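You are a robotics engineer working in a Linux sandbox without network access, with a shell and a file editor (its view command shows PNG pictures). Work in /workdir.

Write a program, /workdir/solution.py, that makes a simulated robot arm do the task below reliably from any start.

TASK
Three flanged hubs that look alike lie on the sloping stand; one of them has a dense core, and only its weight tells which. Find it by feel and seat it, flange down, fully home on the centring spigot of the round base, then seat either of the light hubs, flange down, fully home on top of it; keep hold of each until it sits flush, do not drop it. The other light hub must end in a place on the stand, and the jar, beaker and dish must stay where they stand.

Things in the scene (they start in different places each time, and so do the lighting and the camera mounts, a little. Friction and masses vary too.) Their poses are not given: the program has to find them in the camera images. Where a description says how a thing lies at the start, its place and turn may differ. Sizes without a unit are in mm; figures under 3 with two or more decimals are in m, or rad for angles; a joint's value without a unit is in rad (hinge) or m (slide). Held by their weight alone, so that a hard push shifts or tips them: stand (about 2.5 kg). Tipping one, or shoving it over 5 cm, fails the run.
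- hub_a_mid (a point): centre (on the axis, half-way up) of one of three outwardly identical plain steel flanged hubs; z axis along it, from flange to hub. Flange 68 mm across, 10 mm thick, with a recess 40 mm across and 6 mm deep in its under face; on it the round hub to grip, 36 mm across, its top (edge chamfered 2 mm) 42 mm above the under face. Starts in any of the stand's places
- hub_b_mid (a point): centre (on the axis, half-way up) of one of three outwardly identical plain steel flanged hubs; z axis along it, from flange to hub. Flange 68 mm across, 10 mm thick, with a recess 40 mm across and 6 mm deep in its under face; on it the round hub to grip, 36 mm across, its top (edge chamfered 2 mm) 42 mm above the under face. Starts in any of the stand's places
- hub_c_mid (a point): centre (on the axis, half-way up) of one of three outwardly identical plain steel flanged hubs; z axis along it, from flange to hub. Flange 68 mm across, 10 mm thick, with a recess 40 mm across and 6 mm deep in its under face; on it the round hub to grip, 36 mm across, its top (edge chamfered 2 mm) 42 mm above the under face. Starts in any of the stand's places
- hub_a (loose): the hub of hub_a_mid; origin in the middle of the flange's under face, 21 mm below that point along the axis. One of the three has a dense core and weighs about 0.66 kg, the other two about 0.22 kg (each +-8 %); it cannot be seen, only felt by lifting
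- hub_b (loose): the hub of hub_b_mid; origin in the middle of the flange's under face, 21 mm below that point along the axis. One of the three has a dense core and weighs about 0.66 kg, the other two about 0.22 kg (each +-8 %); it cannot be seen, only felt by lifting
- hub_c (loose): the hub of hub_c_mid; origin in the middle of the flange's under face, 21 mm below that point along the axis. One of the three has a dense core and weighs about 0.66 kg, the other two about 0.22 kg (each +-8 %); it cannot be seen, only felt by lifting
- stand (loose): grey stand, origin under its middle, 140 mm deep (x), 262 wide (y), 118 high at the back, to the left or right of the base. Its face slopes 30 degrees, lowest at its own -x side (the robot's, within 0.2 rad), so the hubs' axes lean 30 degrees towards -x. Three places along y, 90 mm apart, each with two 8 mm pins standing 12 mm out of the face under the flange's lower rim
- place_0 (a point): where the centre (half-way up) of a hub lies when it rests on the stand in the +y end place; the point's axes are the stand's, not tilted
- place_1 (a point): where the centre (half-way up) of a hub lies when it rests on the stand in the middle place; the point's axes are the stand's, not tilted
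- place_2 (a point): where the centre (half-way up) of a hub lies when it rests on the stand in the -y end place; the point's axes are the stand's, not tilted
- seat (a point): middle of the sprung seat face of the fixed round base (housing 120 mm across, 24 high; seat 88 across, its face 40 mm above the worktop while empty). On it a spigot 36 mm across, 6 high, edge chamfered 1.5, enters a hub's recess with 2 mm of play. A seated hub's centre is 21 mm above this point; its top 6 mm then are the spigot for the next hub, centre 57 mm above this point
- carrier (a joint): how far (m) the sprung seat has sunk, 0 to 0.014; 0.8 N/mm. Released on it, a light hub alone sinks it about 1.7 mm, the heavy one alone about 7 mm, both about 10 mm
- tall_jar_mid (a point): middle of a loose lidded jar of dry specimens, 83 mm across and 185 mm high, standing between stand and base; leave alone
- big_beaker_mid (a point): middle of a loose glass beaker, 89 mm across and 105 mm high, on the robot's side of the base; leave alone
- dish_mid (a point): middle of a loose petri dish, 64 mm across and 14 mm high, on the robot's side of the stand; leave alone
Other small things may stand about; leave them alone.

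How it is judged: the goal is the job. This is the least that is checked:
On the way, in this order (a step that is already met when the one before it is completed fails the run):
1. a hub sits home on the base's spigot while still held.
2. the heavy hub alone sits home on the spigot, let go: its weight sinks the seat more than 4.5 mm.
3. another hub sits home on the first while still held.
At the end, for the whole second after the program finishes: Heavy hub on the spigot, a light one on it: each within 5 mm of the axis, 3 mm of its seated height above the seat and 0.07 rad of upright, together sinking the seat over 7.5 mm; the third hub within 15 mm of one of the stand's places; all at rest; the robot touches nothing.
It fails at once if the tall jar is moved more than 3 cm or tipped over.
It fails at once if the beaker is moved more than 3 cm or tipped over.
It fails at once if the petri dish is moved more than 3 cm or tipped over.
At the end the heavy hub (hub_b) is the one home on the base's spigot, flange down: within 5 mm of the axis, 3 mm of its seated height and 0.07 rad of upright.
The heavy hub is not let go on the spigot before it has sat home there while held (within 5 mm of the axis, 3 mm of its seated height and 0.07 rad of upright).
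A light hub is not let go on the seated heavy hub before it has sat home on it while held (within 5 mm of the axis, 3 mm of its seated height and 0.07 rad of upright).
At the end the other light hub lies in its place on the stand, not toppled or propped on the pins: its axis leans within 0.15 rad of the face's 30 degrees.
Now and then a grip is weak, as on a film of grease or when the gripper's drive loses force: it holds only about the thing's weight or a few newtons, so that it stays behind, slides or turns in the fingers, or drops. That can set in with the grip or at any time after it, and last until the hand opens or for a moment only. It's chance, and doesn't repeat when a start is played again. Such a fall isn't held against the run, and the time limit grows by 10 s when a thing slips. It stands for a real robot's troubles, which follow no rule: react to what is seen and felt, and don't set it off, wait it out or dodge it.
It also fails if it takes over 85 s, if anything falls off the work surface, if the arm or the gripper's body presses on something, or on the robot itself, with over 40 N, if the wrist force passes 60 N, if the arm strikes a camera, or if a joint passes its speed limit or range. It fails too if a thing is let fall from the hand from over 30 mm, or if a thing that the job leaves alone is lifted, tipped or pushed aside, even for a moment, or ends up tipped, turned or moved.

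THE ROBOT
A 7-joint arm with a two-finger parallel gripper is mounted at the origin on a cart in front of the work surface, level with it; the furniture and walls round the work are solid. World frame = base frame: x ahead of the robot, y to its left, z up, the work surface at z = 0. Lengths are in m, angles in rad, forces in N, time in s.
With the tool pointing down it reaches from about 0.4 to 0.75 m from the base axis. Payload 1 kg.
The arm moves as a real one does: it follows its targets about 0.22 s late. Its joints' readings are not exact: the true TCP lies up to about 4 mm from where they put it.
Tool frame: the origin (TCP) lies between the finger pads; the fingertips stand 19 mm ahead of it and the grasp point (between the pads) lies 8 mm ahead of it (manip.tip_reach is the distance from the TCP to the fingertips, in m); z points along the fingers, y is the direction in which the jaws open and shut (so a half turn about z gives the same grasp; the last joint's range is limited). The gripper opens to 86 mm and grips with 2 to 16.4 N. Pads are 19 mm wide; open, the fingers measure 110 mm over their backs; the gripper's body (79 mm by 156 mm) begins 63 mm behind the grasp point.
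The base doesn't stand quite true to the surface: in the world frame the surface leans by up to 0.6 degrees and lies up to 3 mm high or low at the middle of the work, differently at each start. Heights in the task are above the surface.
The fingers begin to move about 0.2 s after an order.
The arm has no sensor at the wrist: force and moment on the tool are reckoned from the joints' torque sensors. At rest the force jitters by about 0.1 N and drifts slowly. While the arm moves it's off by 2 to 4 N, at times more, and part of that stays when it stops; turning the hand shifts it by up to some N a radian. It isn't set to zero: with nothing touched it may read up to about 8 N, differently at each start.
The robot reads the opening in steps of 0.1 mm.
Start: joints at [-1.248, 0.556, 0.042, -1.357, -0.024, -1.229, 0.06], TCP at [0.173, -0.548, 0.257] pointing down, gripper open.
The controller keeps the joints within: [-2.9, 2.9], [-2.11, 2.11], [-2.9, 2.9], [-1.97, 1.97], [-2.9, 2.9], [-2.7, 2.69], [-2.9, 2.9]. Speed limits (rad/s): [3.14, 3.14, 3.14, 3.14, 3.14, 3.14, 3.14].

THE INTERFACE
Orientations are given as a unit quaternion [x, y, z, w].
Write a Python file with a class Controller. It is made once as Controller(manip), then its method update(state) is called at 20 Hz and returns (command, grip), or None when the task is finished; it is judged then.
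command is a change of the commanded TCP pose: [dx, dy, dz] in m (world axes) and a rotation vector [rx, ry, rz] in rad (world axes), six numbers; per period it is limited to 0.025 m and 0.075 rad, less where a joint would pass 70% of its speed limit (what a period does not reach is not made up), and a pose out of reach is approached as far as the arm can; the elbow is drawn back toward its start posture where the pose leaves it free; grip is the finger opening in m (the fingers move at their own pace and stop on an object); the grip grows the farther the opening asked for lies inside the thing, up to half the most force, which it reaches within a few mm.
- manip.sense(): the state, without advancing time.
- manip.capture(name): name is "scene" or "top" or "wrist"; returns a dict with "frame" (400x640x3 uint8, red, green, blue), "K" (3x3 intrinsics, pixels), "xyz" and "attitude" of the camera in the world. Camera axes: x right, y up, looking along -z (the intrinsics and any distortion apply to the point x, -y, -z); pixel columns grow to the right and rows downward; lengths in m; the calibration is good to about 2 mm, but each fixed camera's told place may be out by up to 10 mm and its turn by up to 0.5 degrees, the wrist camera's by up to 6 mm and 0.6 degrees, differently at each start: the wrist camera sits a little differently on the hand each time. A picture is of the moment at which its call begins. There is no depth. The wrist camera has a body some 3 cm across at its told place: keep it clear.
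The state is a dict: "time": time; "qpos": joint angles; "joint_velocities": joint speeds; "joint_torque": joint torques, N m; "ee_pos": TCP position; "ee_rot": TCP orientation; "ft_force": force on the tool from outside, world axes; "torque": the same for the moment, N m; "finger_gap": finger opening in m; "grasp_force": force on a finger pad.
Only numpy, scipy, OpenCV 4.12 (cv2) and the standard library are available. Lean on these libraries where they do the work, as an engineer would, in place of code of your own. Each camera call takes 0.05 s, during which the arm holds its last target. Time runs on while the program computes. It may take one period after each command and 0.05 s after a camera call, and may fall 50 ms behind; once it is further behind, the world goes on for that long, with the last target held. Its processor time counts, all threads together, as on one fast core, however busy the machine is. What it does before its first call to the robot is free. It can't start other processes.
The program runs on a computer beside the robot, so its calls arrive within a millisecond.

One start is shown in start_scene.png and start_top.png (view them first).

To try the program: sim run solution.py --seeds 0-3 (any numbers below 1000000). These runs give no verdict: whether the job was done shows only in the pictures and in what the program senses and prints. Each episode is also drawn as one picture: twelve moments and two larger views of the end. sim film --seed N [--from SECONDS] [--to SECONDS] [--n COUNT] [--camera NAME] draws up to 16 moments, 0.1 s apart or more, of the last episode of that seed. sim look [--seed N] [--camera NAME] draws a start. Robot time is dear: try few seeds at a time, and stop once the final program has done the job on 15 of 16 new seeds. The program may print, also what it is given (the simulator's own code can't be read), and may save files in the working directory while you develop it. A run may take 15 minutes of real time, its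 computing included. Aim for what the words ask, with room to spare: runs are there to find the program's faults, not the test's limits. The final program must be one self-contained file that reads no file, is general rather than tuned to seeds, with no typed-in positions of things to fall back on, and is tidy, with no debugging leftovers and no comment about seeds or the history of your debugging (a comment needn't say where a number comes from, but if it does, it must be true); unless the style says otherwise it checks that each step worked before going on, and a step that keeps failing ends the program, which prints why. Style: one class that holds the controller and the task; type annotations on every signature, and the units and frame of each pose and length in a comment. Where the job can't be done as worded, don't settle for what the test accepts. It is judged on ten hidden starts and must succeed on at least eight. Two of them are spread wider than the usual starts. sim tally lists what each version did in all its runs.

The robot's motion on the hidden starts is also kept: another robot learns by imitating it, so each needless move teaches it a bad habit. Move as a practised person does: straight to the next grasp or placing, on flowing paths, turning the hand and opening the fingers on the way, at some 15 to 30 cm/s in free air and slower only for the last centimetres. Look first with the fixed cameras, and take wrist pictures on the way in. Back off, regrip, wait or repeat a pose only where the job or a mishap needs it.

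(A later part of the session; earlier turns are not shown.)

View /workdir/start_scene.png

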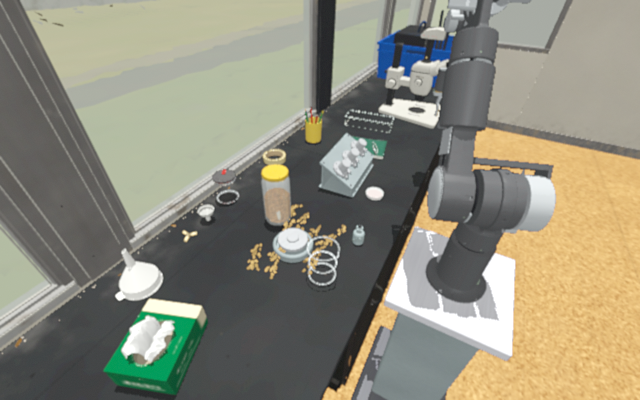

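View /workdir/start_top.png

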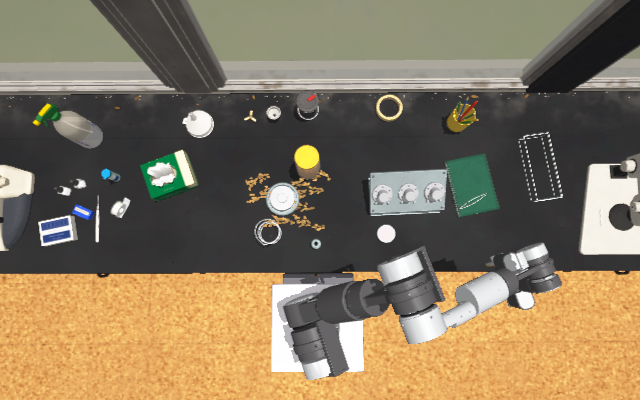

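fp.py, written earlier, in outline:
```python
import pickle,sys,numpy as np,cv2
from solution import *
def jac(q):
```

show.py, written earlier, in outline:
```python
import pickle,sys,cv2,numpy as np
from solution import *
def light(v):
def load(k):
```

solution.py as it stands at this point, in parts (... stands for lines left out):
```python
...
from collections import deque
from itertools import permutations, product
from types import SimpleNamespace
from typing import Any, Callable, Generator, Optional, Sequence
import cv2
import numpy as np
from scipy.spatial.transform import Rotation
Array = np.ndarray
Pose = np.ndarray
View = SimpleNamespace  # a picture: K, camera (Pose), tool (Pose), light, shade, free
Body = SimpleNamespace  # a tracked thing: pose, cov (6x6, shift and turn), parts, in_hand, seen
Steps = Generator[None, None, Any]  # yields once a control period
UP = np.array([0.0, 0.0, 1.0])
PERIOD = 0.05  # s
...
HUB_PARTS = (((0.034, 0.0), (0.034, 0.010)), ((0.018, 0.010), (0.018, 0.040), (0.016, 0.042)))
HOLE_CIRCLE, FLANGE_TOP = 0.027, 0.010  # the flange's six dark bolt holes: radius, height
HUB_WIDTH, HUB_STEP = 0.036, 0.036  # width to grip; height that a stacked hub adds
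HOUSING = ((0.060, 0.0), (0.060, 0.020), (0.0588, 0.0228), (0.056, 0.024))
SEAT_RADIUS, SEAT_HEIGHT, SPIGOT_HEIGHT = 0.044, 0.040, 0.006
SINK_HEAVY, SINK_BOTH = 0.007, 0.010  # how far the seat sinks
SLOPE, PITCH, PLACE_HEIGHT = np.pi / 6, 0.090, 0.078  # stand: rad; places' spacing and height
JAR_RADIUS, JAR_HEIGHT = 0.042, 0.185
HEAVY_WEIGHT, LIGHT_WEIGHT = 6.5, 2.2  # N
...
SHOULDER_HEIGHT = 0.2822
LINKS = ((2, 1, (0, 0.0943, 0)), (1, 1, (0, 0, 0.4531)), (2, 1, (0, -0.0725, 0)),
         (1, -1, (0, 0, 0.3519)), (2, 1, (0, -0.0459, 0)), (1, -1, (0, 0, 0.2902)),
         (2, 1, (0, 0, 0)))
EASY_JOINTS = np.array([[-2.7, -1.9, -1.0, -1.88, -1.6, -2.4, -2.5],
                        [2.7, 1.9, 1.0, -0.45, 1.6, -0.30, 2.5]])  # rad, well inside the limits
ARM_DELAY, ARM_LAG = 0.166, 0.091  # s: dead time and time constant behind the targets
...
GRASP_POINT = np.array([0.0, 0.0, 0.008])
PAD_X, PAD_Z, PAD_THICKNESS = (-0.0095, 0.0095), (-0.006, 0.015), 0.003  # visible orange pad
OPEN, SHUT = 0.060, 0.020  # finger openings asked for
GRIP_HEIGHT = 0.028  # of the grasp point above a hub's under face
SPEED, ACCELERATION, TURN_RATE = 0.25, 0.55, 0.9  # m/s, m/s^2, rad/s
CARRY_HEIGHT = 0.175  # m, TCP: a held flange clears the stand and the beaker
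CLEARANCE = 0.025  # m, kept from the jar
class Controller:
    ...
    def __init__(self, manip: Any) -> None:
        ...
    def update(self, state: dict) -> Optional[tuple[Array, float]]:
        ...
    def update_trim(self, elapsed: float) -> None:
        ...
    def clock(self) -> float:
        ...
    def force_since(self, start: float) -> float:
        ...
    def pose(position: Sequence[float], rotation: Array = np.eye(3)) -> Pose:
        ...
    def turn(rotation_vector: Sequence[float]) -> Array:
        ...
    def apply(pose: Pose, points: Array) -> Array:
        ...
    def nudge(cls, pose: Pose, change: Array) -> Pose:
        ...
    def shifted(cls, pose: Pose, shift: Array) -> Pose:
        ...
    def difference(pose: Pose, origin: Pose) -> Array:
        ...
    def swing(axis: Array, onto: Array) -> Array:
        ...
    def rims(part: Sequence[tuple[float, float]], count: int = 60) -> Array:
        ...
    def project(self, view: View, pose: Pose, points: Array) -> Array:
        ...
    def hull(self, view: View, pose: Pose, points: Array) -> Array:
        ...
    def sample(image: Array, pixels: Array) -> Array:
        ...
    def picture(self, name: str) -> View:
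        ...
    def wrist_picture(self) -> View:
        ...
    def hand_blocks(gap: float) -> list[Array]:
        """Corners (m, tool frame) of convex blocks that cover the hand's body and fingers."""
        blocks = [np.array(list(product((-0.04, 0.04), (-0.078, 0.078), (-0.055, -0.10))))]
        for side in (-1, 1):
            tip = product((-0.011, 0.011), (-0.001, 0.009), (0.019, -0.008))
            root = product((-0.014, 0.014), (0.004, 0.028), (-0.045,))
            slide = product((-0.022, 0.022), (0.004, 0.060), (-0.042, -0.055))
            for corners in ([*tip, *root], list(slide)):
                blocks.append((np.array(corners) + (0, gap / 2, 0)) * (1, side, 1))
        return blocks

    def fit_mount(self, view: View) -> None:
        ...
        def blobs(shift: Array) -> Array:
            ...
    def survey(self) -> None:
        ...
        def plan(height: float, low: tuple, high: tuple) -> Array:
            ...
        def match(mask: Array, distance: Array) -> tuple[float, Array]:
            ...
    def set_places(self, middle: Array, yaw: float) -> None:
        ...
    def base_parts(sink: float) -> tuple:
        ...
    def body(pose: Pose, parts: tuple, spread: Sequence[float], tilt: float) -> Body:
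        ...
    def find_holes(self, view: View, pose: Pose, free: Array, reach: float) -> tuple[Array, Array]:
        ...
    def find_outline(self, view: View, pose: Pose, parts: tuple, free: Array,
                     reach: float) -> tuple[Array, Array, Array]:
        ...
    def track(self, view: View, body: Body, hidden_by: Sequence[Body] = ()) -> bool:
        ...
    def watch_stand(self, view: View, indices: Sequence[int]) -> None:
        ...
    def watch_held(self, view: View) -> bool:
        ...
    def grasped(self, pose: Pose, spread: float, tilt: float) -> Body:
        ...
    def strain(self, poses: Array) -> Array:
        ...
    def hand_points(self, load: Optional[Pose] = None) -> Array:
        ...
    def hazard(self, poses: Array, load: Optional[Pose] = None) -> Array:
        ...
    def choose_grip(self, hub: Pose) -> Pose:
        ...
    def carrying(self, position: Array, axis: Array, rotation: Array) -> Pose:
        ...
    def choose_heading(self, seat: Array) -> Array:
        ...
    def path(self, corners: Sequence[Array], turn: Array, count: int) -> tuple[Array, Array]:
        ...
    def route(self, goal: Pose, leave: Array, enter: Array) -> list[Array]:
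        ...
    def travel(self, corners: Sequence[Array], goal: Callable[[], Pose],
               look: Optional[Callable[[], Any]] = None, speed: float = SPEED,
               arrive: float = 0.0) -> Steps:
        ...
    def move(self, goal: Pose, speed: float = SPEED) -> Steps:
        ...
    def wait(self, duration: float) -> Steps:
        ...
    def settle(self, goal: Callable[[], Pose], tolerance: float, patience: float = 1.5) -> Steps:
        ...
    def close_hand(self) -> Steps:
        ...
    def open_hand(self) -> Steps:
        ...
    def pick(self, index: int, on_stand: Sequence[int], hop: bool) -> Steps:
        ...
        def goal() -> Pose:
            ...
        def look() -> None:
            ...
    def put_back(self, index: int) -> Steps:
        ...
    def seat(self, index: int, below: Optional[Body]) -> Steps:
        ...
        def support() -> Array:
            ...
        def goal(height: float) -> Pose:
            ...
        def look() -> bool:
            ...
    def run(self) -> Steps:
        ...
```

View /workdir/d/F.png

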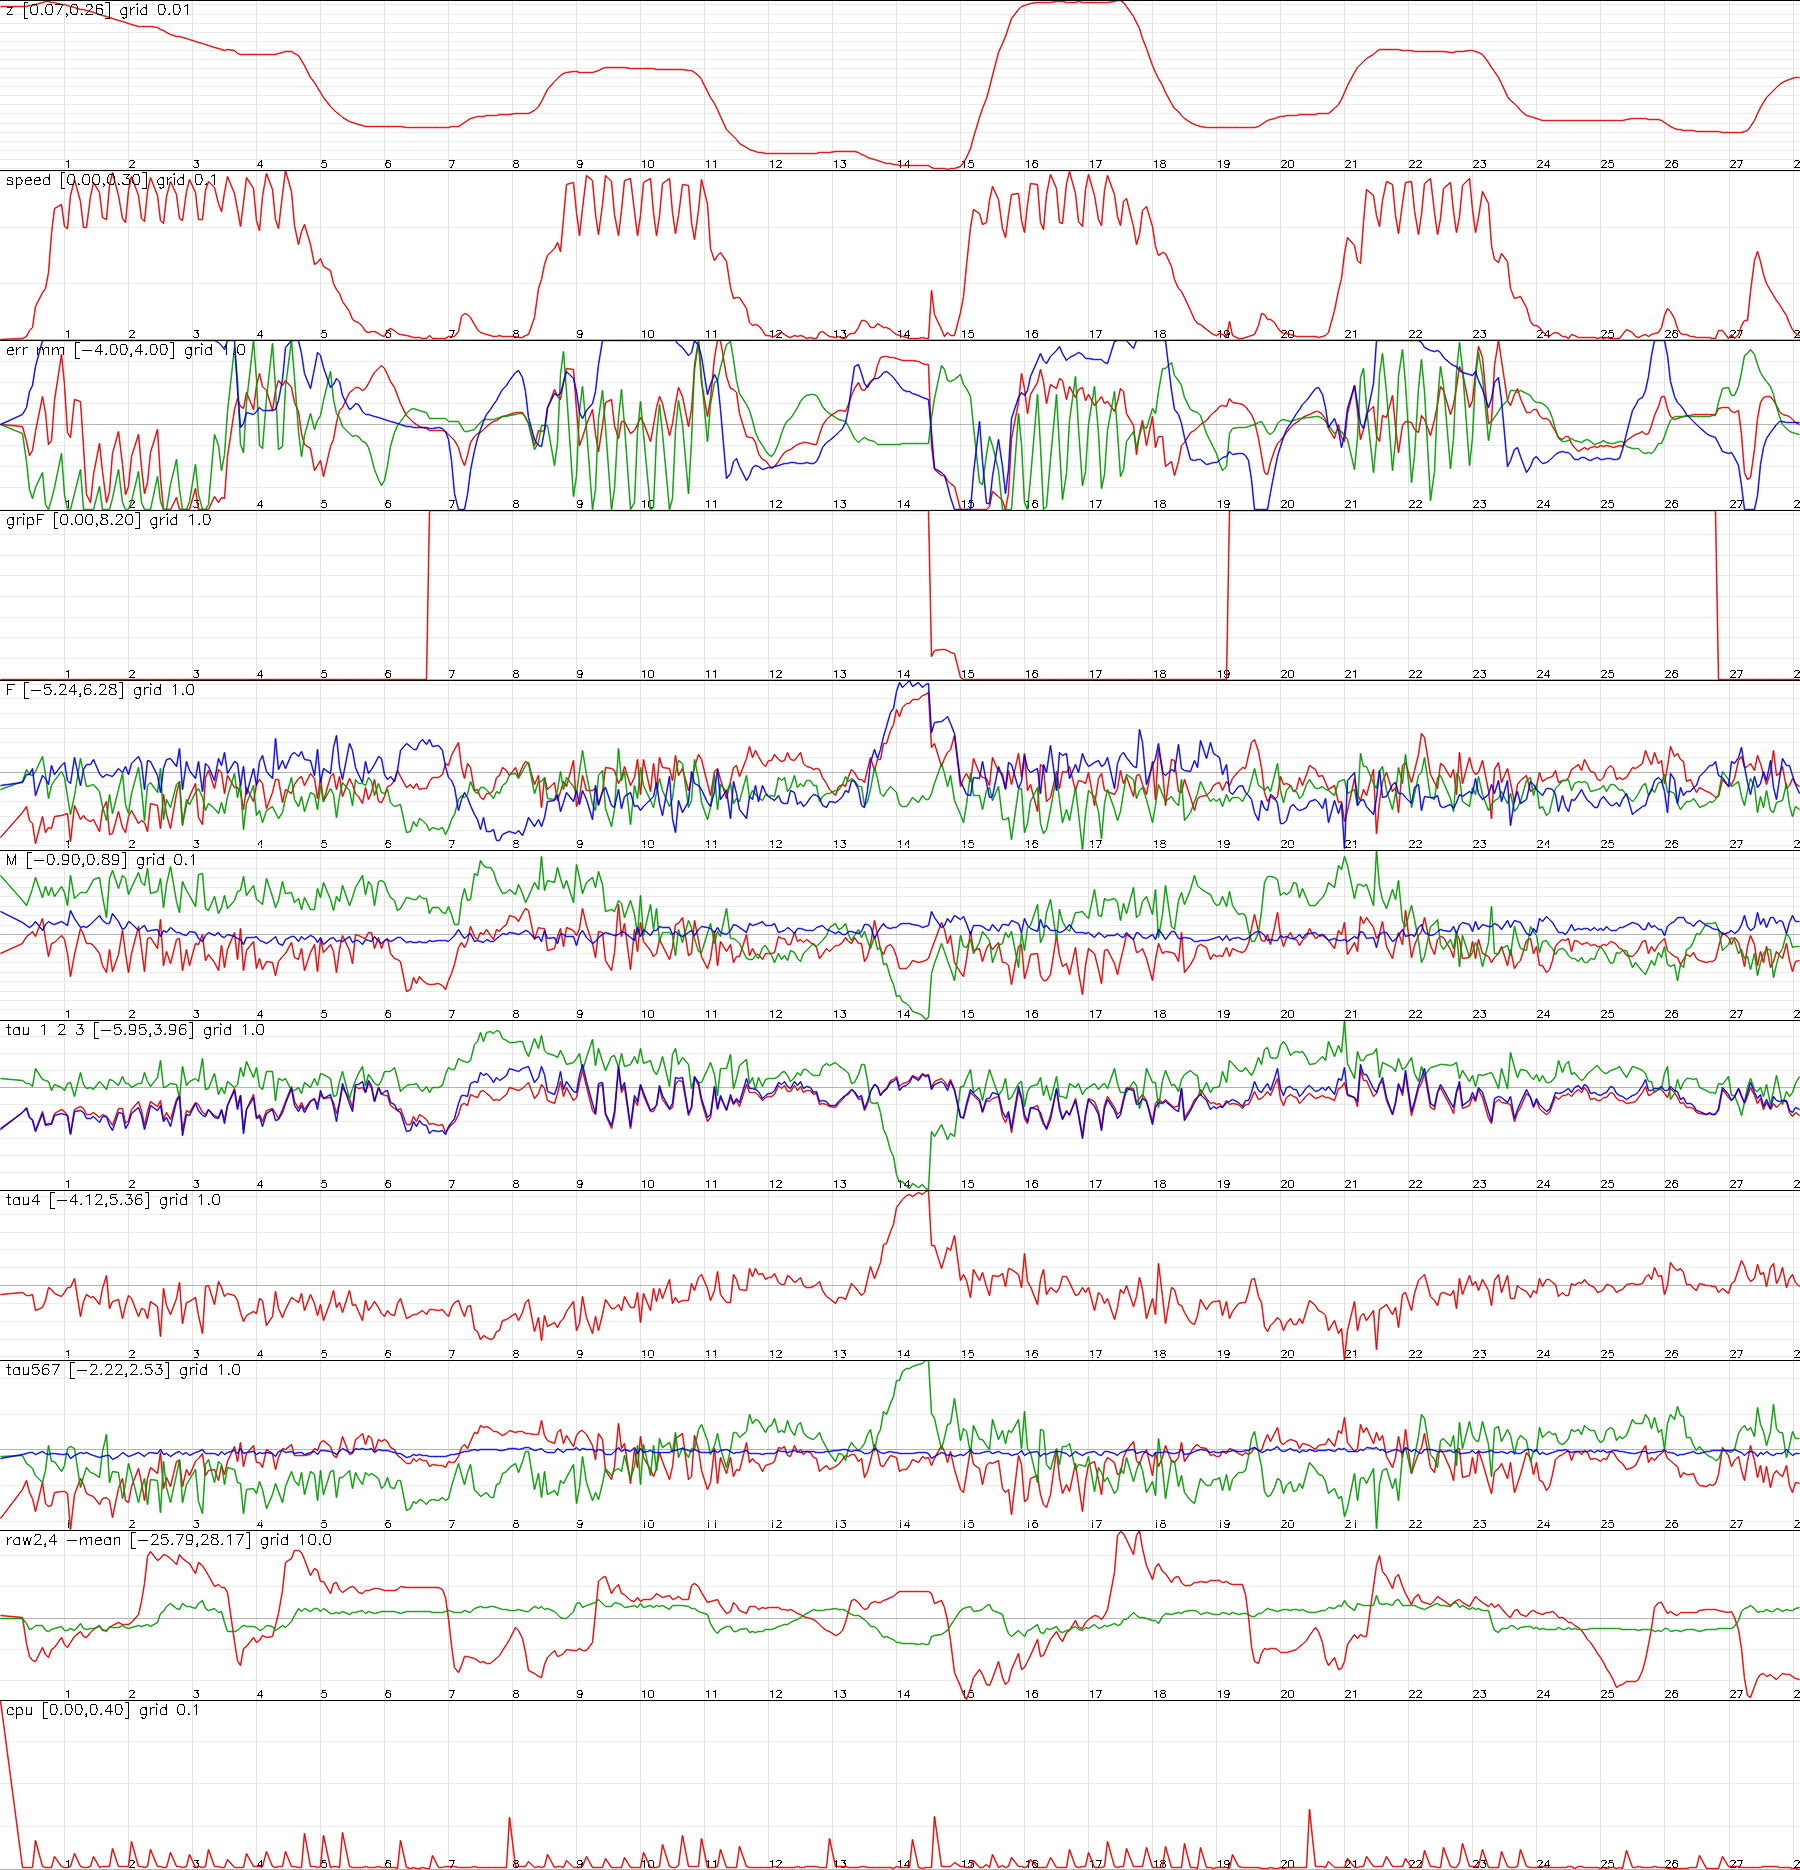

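```bash
cd /workdir; cat > fa.py <<'E'
from fp import *
np.set_printoptions(precision=2,suppress=True,linewidth=170)
for k in (0,1):
    L=pickle.load(open(f'd/q{k}.pkl','rb'))[0]
    g=lambda k:np.array([l[k] for l in L]);t=g('time');W=np.c_[g('ft_force'),g('torque')];qd=g('joint_velocities')
    d=np.diff(W,axis=0);print('std',W.std(0),'dstd',d.std(0));print(np.corrcoef(d.T))
    J=np.array([jac(q) for q in g('qpos')]);tau=np.einsum('nij,ni->nj',J,W)
    print('tau dstd',np.diff(tau,axis=0).std(0));print(np.corrcoef(np.diff(tau,axis=0).T))
    # regress: W = pinv(J^T)(b + c*tanh(qd/v))
    P=np.linalg.pinv(J.transpose(0,2,1));sc=np.array([1,1,1,4,4,8.])
    for v in (.002,.01,.05):
        A=np.concatenate([P,P*np.tanh(qd/v)[:,None],np.tile(np.eye(6),(len(t),1,1))],2)*sc[:,None]
        x=np.linalg.lstsq(A.reshape(-1,A.shape[2]),(W*sc).ravel(),rcond=1e-4)[0];r=W-(A@x)/sc
        print(v,x[7:14],r.std(0))
    print('ac',[np.corrcoef(r[:-n,2],r[n:,2])[0,1].round(2) for n in (1,2,3,5,8,12,20)])
plot([('z',g('ee_pos')[:,2]),('qd124',qd[:,[0,1,3]].clip(-.03,.03)),('qd356',qd[:,[2,4,5]].clip(-.03,.03)),('Fx',W[:,0]),('Fy',W[:,1]),('Fz',W[:,2]),('M',W[:,3:]),('raw2',g('joint_torque')[:,1]),('raw4',g('joint_torque')[:,3]),('raw6',g('joint_torque')[:,5])],t)
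E
python3 fa.py
```

View /workdir/d/F.png

```text
std [1.68 2.53 0.8  0.1  0.17 0.17] dstd [0.75 0.75 0.72 0.05 0.05 0.06]
[[ 1.    0.07  0.    0.03 -0.48  0.65]
 [ 0.07  1.   -0.03  0.46  0.05  0.53]
 [ 0.   -0.03  1.   -0.73 -0.64 -0.04]
 [ 0.03  0.46 -0.73  1.    0.33  0.23]
 [-0.48  0.05 -0.64  0.33  1.   -0.25]
 [ 0.65  0.53 -0.04  0.23 -0.25  1.  ]]
tau dstd [0.47 0.45 0.45 0.46 0.18 0.24 0.06]
[[ 1.    0.06  0.99 -0.02  0.89 -0.14 -0.68]
 [ 0.06  1.    0.09 -0.74  0.24 -0.39  0.25]
 [ 0.99  0.09  1.    0.05  0.88 -0.04 -0.74]
 [-0.02 -0.74  0.05  1.   -0.2   0.87 -0.55]
 [ 0.89  0.24  0.88 -0.2   1.   -0.25 -0.57]
 [-0.14 -0.39 -0.04  0.87 -0.25  1.   -0.49]
 [-0.68  0.25 -0.74 -0.55 -0.57 -0.49  1.  ]]
0.002 [ 0.11 -0.05 -0.27  0.02 -0.07  0.    0.04] [1.39 1.19 0.98 0.13 0.12 0.12]
0.01 [ 0.17 -0.05 -0.27  0.02 -0.08  0.01  0.05] [1.38 1.18 0.99 0.13 0.12 0.12]
0.05 [ 0.24 -0.04 -0.31 -0.01 -0.1   0.03  0.04] [1.4  1.18 0.99 0.14 0.12 0.13]
ac [np.float64(0.74), np.float64(0.69), np.float64(0.62), np.float64(0.57), np.float64(0.5), np.float64(0.42), np.float64(0.31)]
std [1.98 3.99 1.08 0.6  0.32 0.28] dstd [0.72 0.72 0.73 0.12 0.13 0.04]
[[ 1.    0.01  0.01 -0.   -0.95 -0.53]
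 [ 0.01  1.    0.05  0.94  0.    0.54]
 [ 0.01  0.05  1.    0.19 -0.17  0.08]
 [-0.    0.94  0.19  1.    0.    0.57]
 [-0.95  0.   -0.17  0.    1.    0.54]
 [-0.53  0.54  0.08  0.57  0.54  1.  ]]
tau dstd [0.41 0.42 0.45 0.52 0.25 0.33 0.04]
[[ 1.   -0.09  0.97  0.1   0.88  0.22  0.21]
 [-0.09  1.    0.   -0.77  0.09 -0.42 -0.35]
 [ 0.97  0.    1.    0.1   0.86  0.29  0.29]
 [ 0.1  -0.77  0.1   1.   -0.14  0.88  0.78]
 [ 0.88  0.09  0.86 -0.14  1.   -0.02  0.02]
 [ 0.22 -0.42  0.29  0.88 -0.02  1.    0.91]
 [ 0.21 -0.35  0.29  0.78  0.02  0.91  1.  ]]
0.002 [-0.04 -0.02  0.14 -0.03 -0.08 -0.01 -0.01] [1.   1.27 1.33 0.31 0.24 0.07]
0.01 [-0.07 -0.03  0.17 -0.03 -0.06 -0.01 -0.01] [1.01 1.27 1.32 0.31 0.23 0.07]
0.05 [-0.12 -0.07  0.26 -0.02 -0.06 -0.03 -0.04] [1.01 1.26 1.31 0.32 0.23 0.07]
ac [np.float64(0.84), np.float64(0.8), np.float64(0.76), np.float64(0.69), np.float64(0.62), np.float64(0.56), np.float64(0.49)]
```

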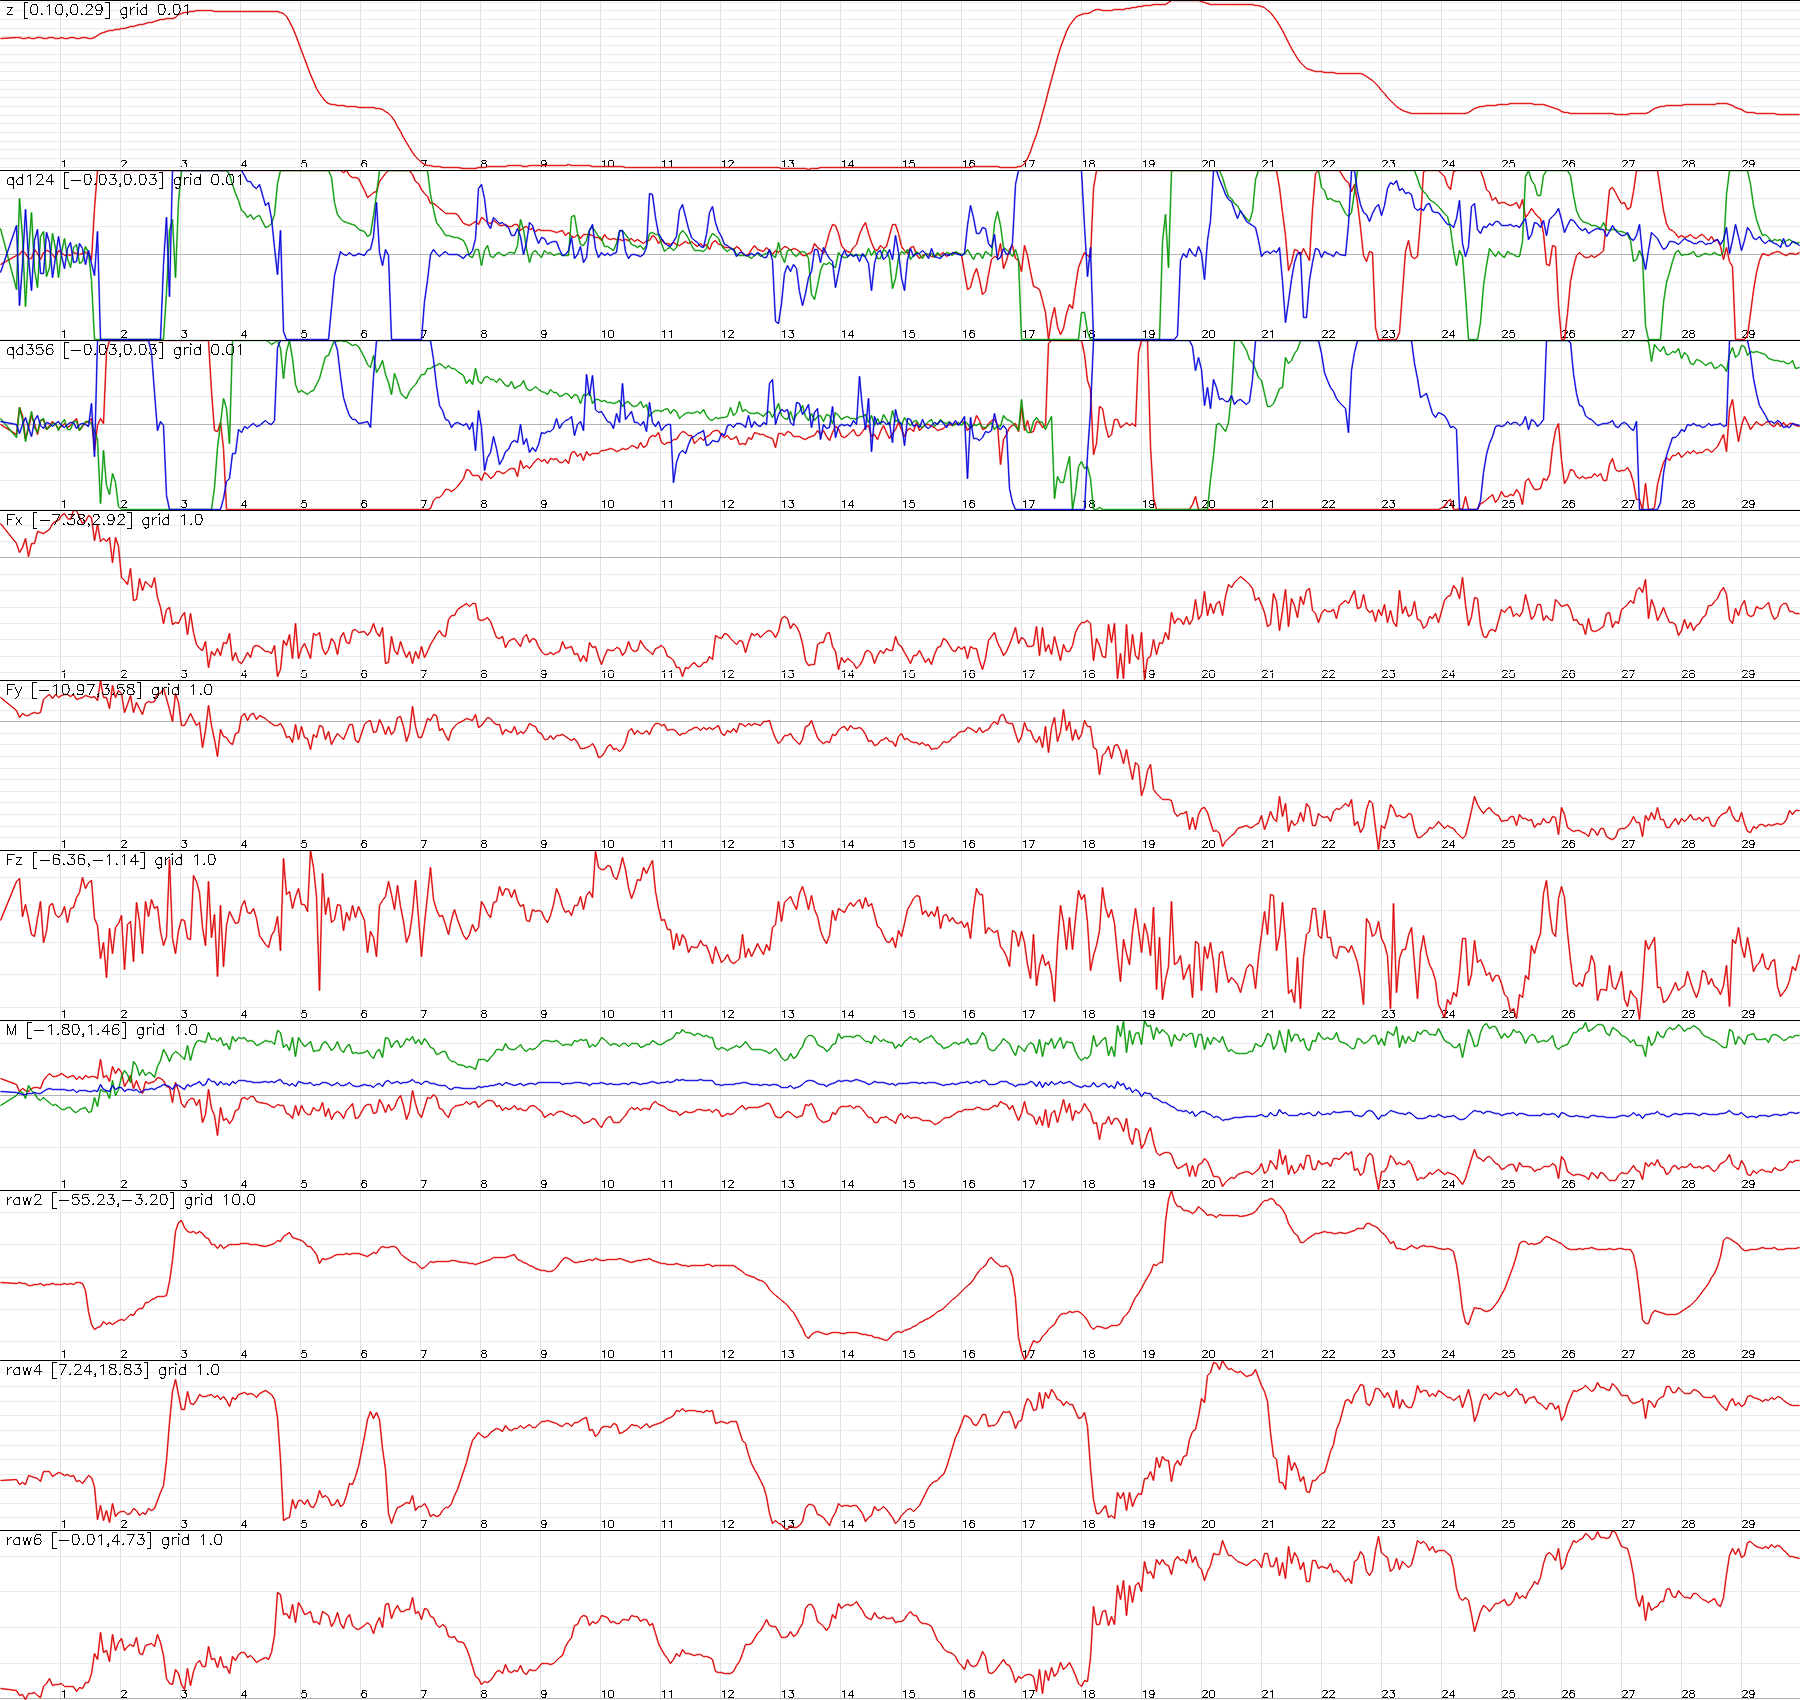

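```bash
cd /workdir; cat > fa.py <<'E'
from fp import *
np.set_printoptions(precision=3,suppress=True,linewidth=170)
for k in ('q0','q1','s4','s5'):
    D=pickle.load(open(f'd/{k}.pkl','rb'));L=D[0] if k[0]=='q' else D['L']
    g=lambda k:np.array([l[k] for l in L]);t=g('time');F=g('ft_force');M=g('torque');qd=g('joint_velocities');Rr=Rotation.from_quat(g('ee_rot'))
    for nm,(f,m) in (('world',(F,M)),('tool',(Rr.inv().apply(F),Rr.inv().apply(M)))):
        df,dm=np.diff(f,axis=0),np.diff(m,axis=0);A=np.linalg.lstsq(df,dm,rcond=None)[0]
        print(k,nm,A.T.ravel(),(dm-df@A).std(0))
    v=np.linalg.norm(qd,axis=1)[1:];dF=np.diff(F,axis=0)
    print([ (lo,round(float(1.48*np.median(abs(dF[(v>lo)&(v<hi)]))),2)) for lo,hi in zip((0,.02,.05,.1,.2,.4),(.02,.05,.1,.2,.4,9))])
    if k[0]=='q':
        vel=np.gradient(g('ee_pos'),t,axis=0);u=vel/np.sqrt((vel**2).sum(1,keepdims=True)+.01**2)
        X=np.c_[Rr.as_matrix().reshape(-1,9),np.ones(len(t)),u]
        x=np.linalg.lstsq(X,F,rcond=1e-3)[0];r=F-X@x;print('dir',x[10:].ravel(),r.std(0),[np.corrcoef(r[:-n,2],r[n:,2])[0,1].round(2) for n in (1,2,3,5,8,12,20)])
E
python3 fa.py
```

```text
q0 world [-0.     0.03  -0.05  -0.031  0.004 -0.042  0.051  0.04  -0.002] [0.027 0.029 0.036]
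q0 tool [ 0.001 -0.027  0.023  0.028  0.    -0.074 -0.021  0.075  0.   ] [0.016 0.021 0.021]
[(0, 0.29), (0.02, 0.4), (0.05, 0.67), (0.1, 0.69), (0.2, 1.14), (0.4, 1.21)]
dir [-0.181  0.335  0.019  0.431 -0.038 -0.016  0.151  0.073 -0.461] [0.84  0.81  0.767] [np.float64(0.56), np.float64(0.47), np.float64(0.36), np.float64(0.29), np.float64(0.19), np.float64(0.08), np.float64(0.02)]
q1 world [-0.002  0.161  0.026 -0.165  0.004 -0.028 -0.027  0.027  0.003] [0.038 0.035 0.023]
q1 tool [ 0.003 -0.16  -0.047  0.163 -0.    -0.006  0.046  0.01   0.002] [0.035 0.032 0.016]
[(0, 0.34), (0.02, 0.38), (0.05, 0.43), (0.1, 0.75), (0.2, 1.1), (0.4, 1.06)]
dir [-0.497  0.11   0.077  0.177 -0.446 -0.257 -0.019  0.051 -0.67 ] [0.807 0.814 0.768] [np.float64(0.55), np.float64(0.42), np.float64(0.32), np.float64(0.19), np.float64(0.09), np.float64(0.04), np.float64(0.06)]
s4 world [ 0.002  0.131 -0.021 -0.138 -0.002  0.021  0.02  -0.013 -0.002] [0.046 0.054 0.042]
s4 tool [ 0.004 -0.13   0.028  0.138 -0.004  0.037 -0.024 -0.03  -0.001] [0.043 0.043 0.034]
[(0, 0.39), (0.02, 0.59), (0.05, 0.59), (0.1, 0.99), (0.2, 1.33), (0.4, 1.34)]
s5 world [ 0.009  0.218  0.179 -0.227  0.004  0.031 -0.191 -0.022 -0.007] [0.126 0.106 0.115]
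s5 tool [ 0.013 -0.251 -0.129  0.255  0.001  0.086  0.131 -0.083 -0.007] [0.119 0.103 0.085]
[(0, 0.32), (0.02, 0.56), (0.05, 0.79), (0.1, 0.88), (0.2, 1.05), (0.4, 1.35)]
```

```bash
cd /workdir; python3 - <<'E'
s=open('solution.py').read()
s=s.replace("""        blocks = [np.array(list(product((-0.04, 0.04), (-0.078, 0.078), (-0.055, -0.10))))]""","""        blocks = [np.array(list(product((-0.02, 0.021), (-0.078, 0.078), (-0.075, -0.10))))]""")
s=s.replace("""            slide = product((-0.022, 0.022), (0.004, 0.060), (-0.042, -0.055))""","""            slide = product((-0.014, 0.016), (0.008, 0.060), (-0.055, -0.075))""")
s=s.replace("root = product((-0.014, 0.014), (0.004, 0.028), (-0.045,))","root = product((-0.012, 0.013), (0.008, 0.022), (-0.058,))")
open('solution.py','w').write(s)
E
cat > rb.py <<'E'
from show import *
import copy
np.set_printoptions(precision=1,suppress=True,linewidth=170)
def remask(c,v):
    v.free=np.full(v.light.shape,255,'u1')
    for b in c.hand_blocks(v.gap): cv2.fillConvexPoly(v.free,c.hull(v,v.tool,b).astype('i4'),0)
I=[]
for k in sys.argv[1:]:
    d=load(k);c=Controller(None);T=[t for t in d['TR'] if len(t[1].parts[0])!=2];b=copy.deepcopy(T[0][1]);b.parts=c.base_parts(0)
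    fo=c.find_outline
    def rec(*a,**k):
        c.last=fo(*a,**k);return c.last
    c.find_outline=rec;ims=[]
    for i,_,h,_,_ in T:
        v=d['V'][i];remask(c,v);ok=c.track(v,b,h)
        s=c.body(b.pose.copy(),b.parts,(.004,)*3,.001);last=c.last;ok2=c.track(v,s,h)
        print(k,i,ok,len(last[0]),1000*b.pose[:3,3],1000*np.sqrt(b.cov.diagonal()[:3]),ok2,1000*s.pose[:3,3],'cam',1000*(v.camera[:3,3]-b.pose[:3,3]))
        S=2;im=cv2.resize(v.frame,None,fx=S,fy=S,interpolation=cv2.INTER_CUBIC)
        cs,_=cv2.findContours(255-v.free,cv2.RETR_LIST,cv2.CHAIN_APPROX_SIMPLE);cv2.polylines(im,[((x+.5)*S).astype('i4') for x in cs],True,(80,80,255),1)
        for P,col in ((c.project(v,b.pose,np.vstack([c.rims(b.parts[0][:2]),c.rims(b.parts[1][1:])])),(0,220,0)),(last[1],(255,0,0))):
            for x in P: cv2.circle(im,tuple(((x+.5)*S*16-8).clip(-1e5,1e5).astype(int)),16,col,-1,cv2.LINE_AA,4)
        ims.append(im[60:740,280:900])
    I.append(np.hstack([ims[j] for j in (-6,-4,-2)]))
cv2.imwrite('d/W.png',np.vstack(I)[...,::-1])
E
python3 rb.py 4 5
```

View /workdir/d/W.png

```text
4 29 True 37 [ 554.4 -318.2    0.1] [1.  1.1 1.5] True [ 554.4 -318.2    0.1] cam [122.2 144.9 314.2]
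4 30 True 32 [ 554.2 -317.2    0.8] [0.7 0.7 1.2] True [ 554.5 -317.     1.2] cam [100.4  74.3 309.3]
4 31 True 39 [ 555.4 -315.9    2.4] [0.3 0.4 1.2] True [ 555.5 -315.6    3.4] cam [ 76.3   5.6 295. ]
4 32 True 39 [ 555.4 -315.5    2.9] [0.3 0.2 0.9] True [ 555.4 -315.5    3.1] cam [ 69.3 -23.9 252.9]
4 33 True 43 [ 555.5 -315.4    3. ] [0.2 0.2 0.6] True [ 555.5 -315.4    3. ] cam [ 66.9 -26.9 223. ]
4 34 True 43 [ 555.5 -315.4    3.1] [0.2 0.2 0.4] True [ 555.5 -315.4    3.1] cam [ 67.  -27.5 212.8]
4 35 True 50 [ 555.5 -315.4    3. ] [0.2 0.2 0.3] True [ 555.5 -315.4    3. ] cam [ 69.3 -28.2 198.6]
5 37 True 44 [482.7 318.5 -11.5] [0.6 1.4 1.8] True [481.9 321.4 -15.5] cam [  87.4 -214.4  295.4]
5 38 True 32 [485.6 308.5 -10.8] [0.4 1.1 2.1] True [486.3 305.5  -5.9] cam [ 101.8 -117.8  295.5]
5 39 True 35 [486.2 303.6  -2.6] [0.3 0.4 1.1] True [486.6 302.9  -0.5] cam [105.3 -56.3 253.5]
5 40 True 35 [486.2 303.2  -0.8] [0.3 0.3 0.7] True [486.3 303.1  -0.3] cam [109.1 -48.3 217.2]
5 41 True 36 [486.3 303.2  -0.3] [0.2 0.2 0.5] True [486.4 303.1   0.1] cam [106.4 -51.1 195.5]
5 42 True 38 [486.3 303.3  -0. ] [0.2 0.2 0.4] True [486.3 303.3   0.2] cam [106.4 -51.1 178.4]
```

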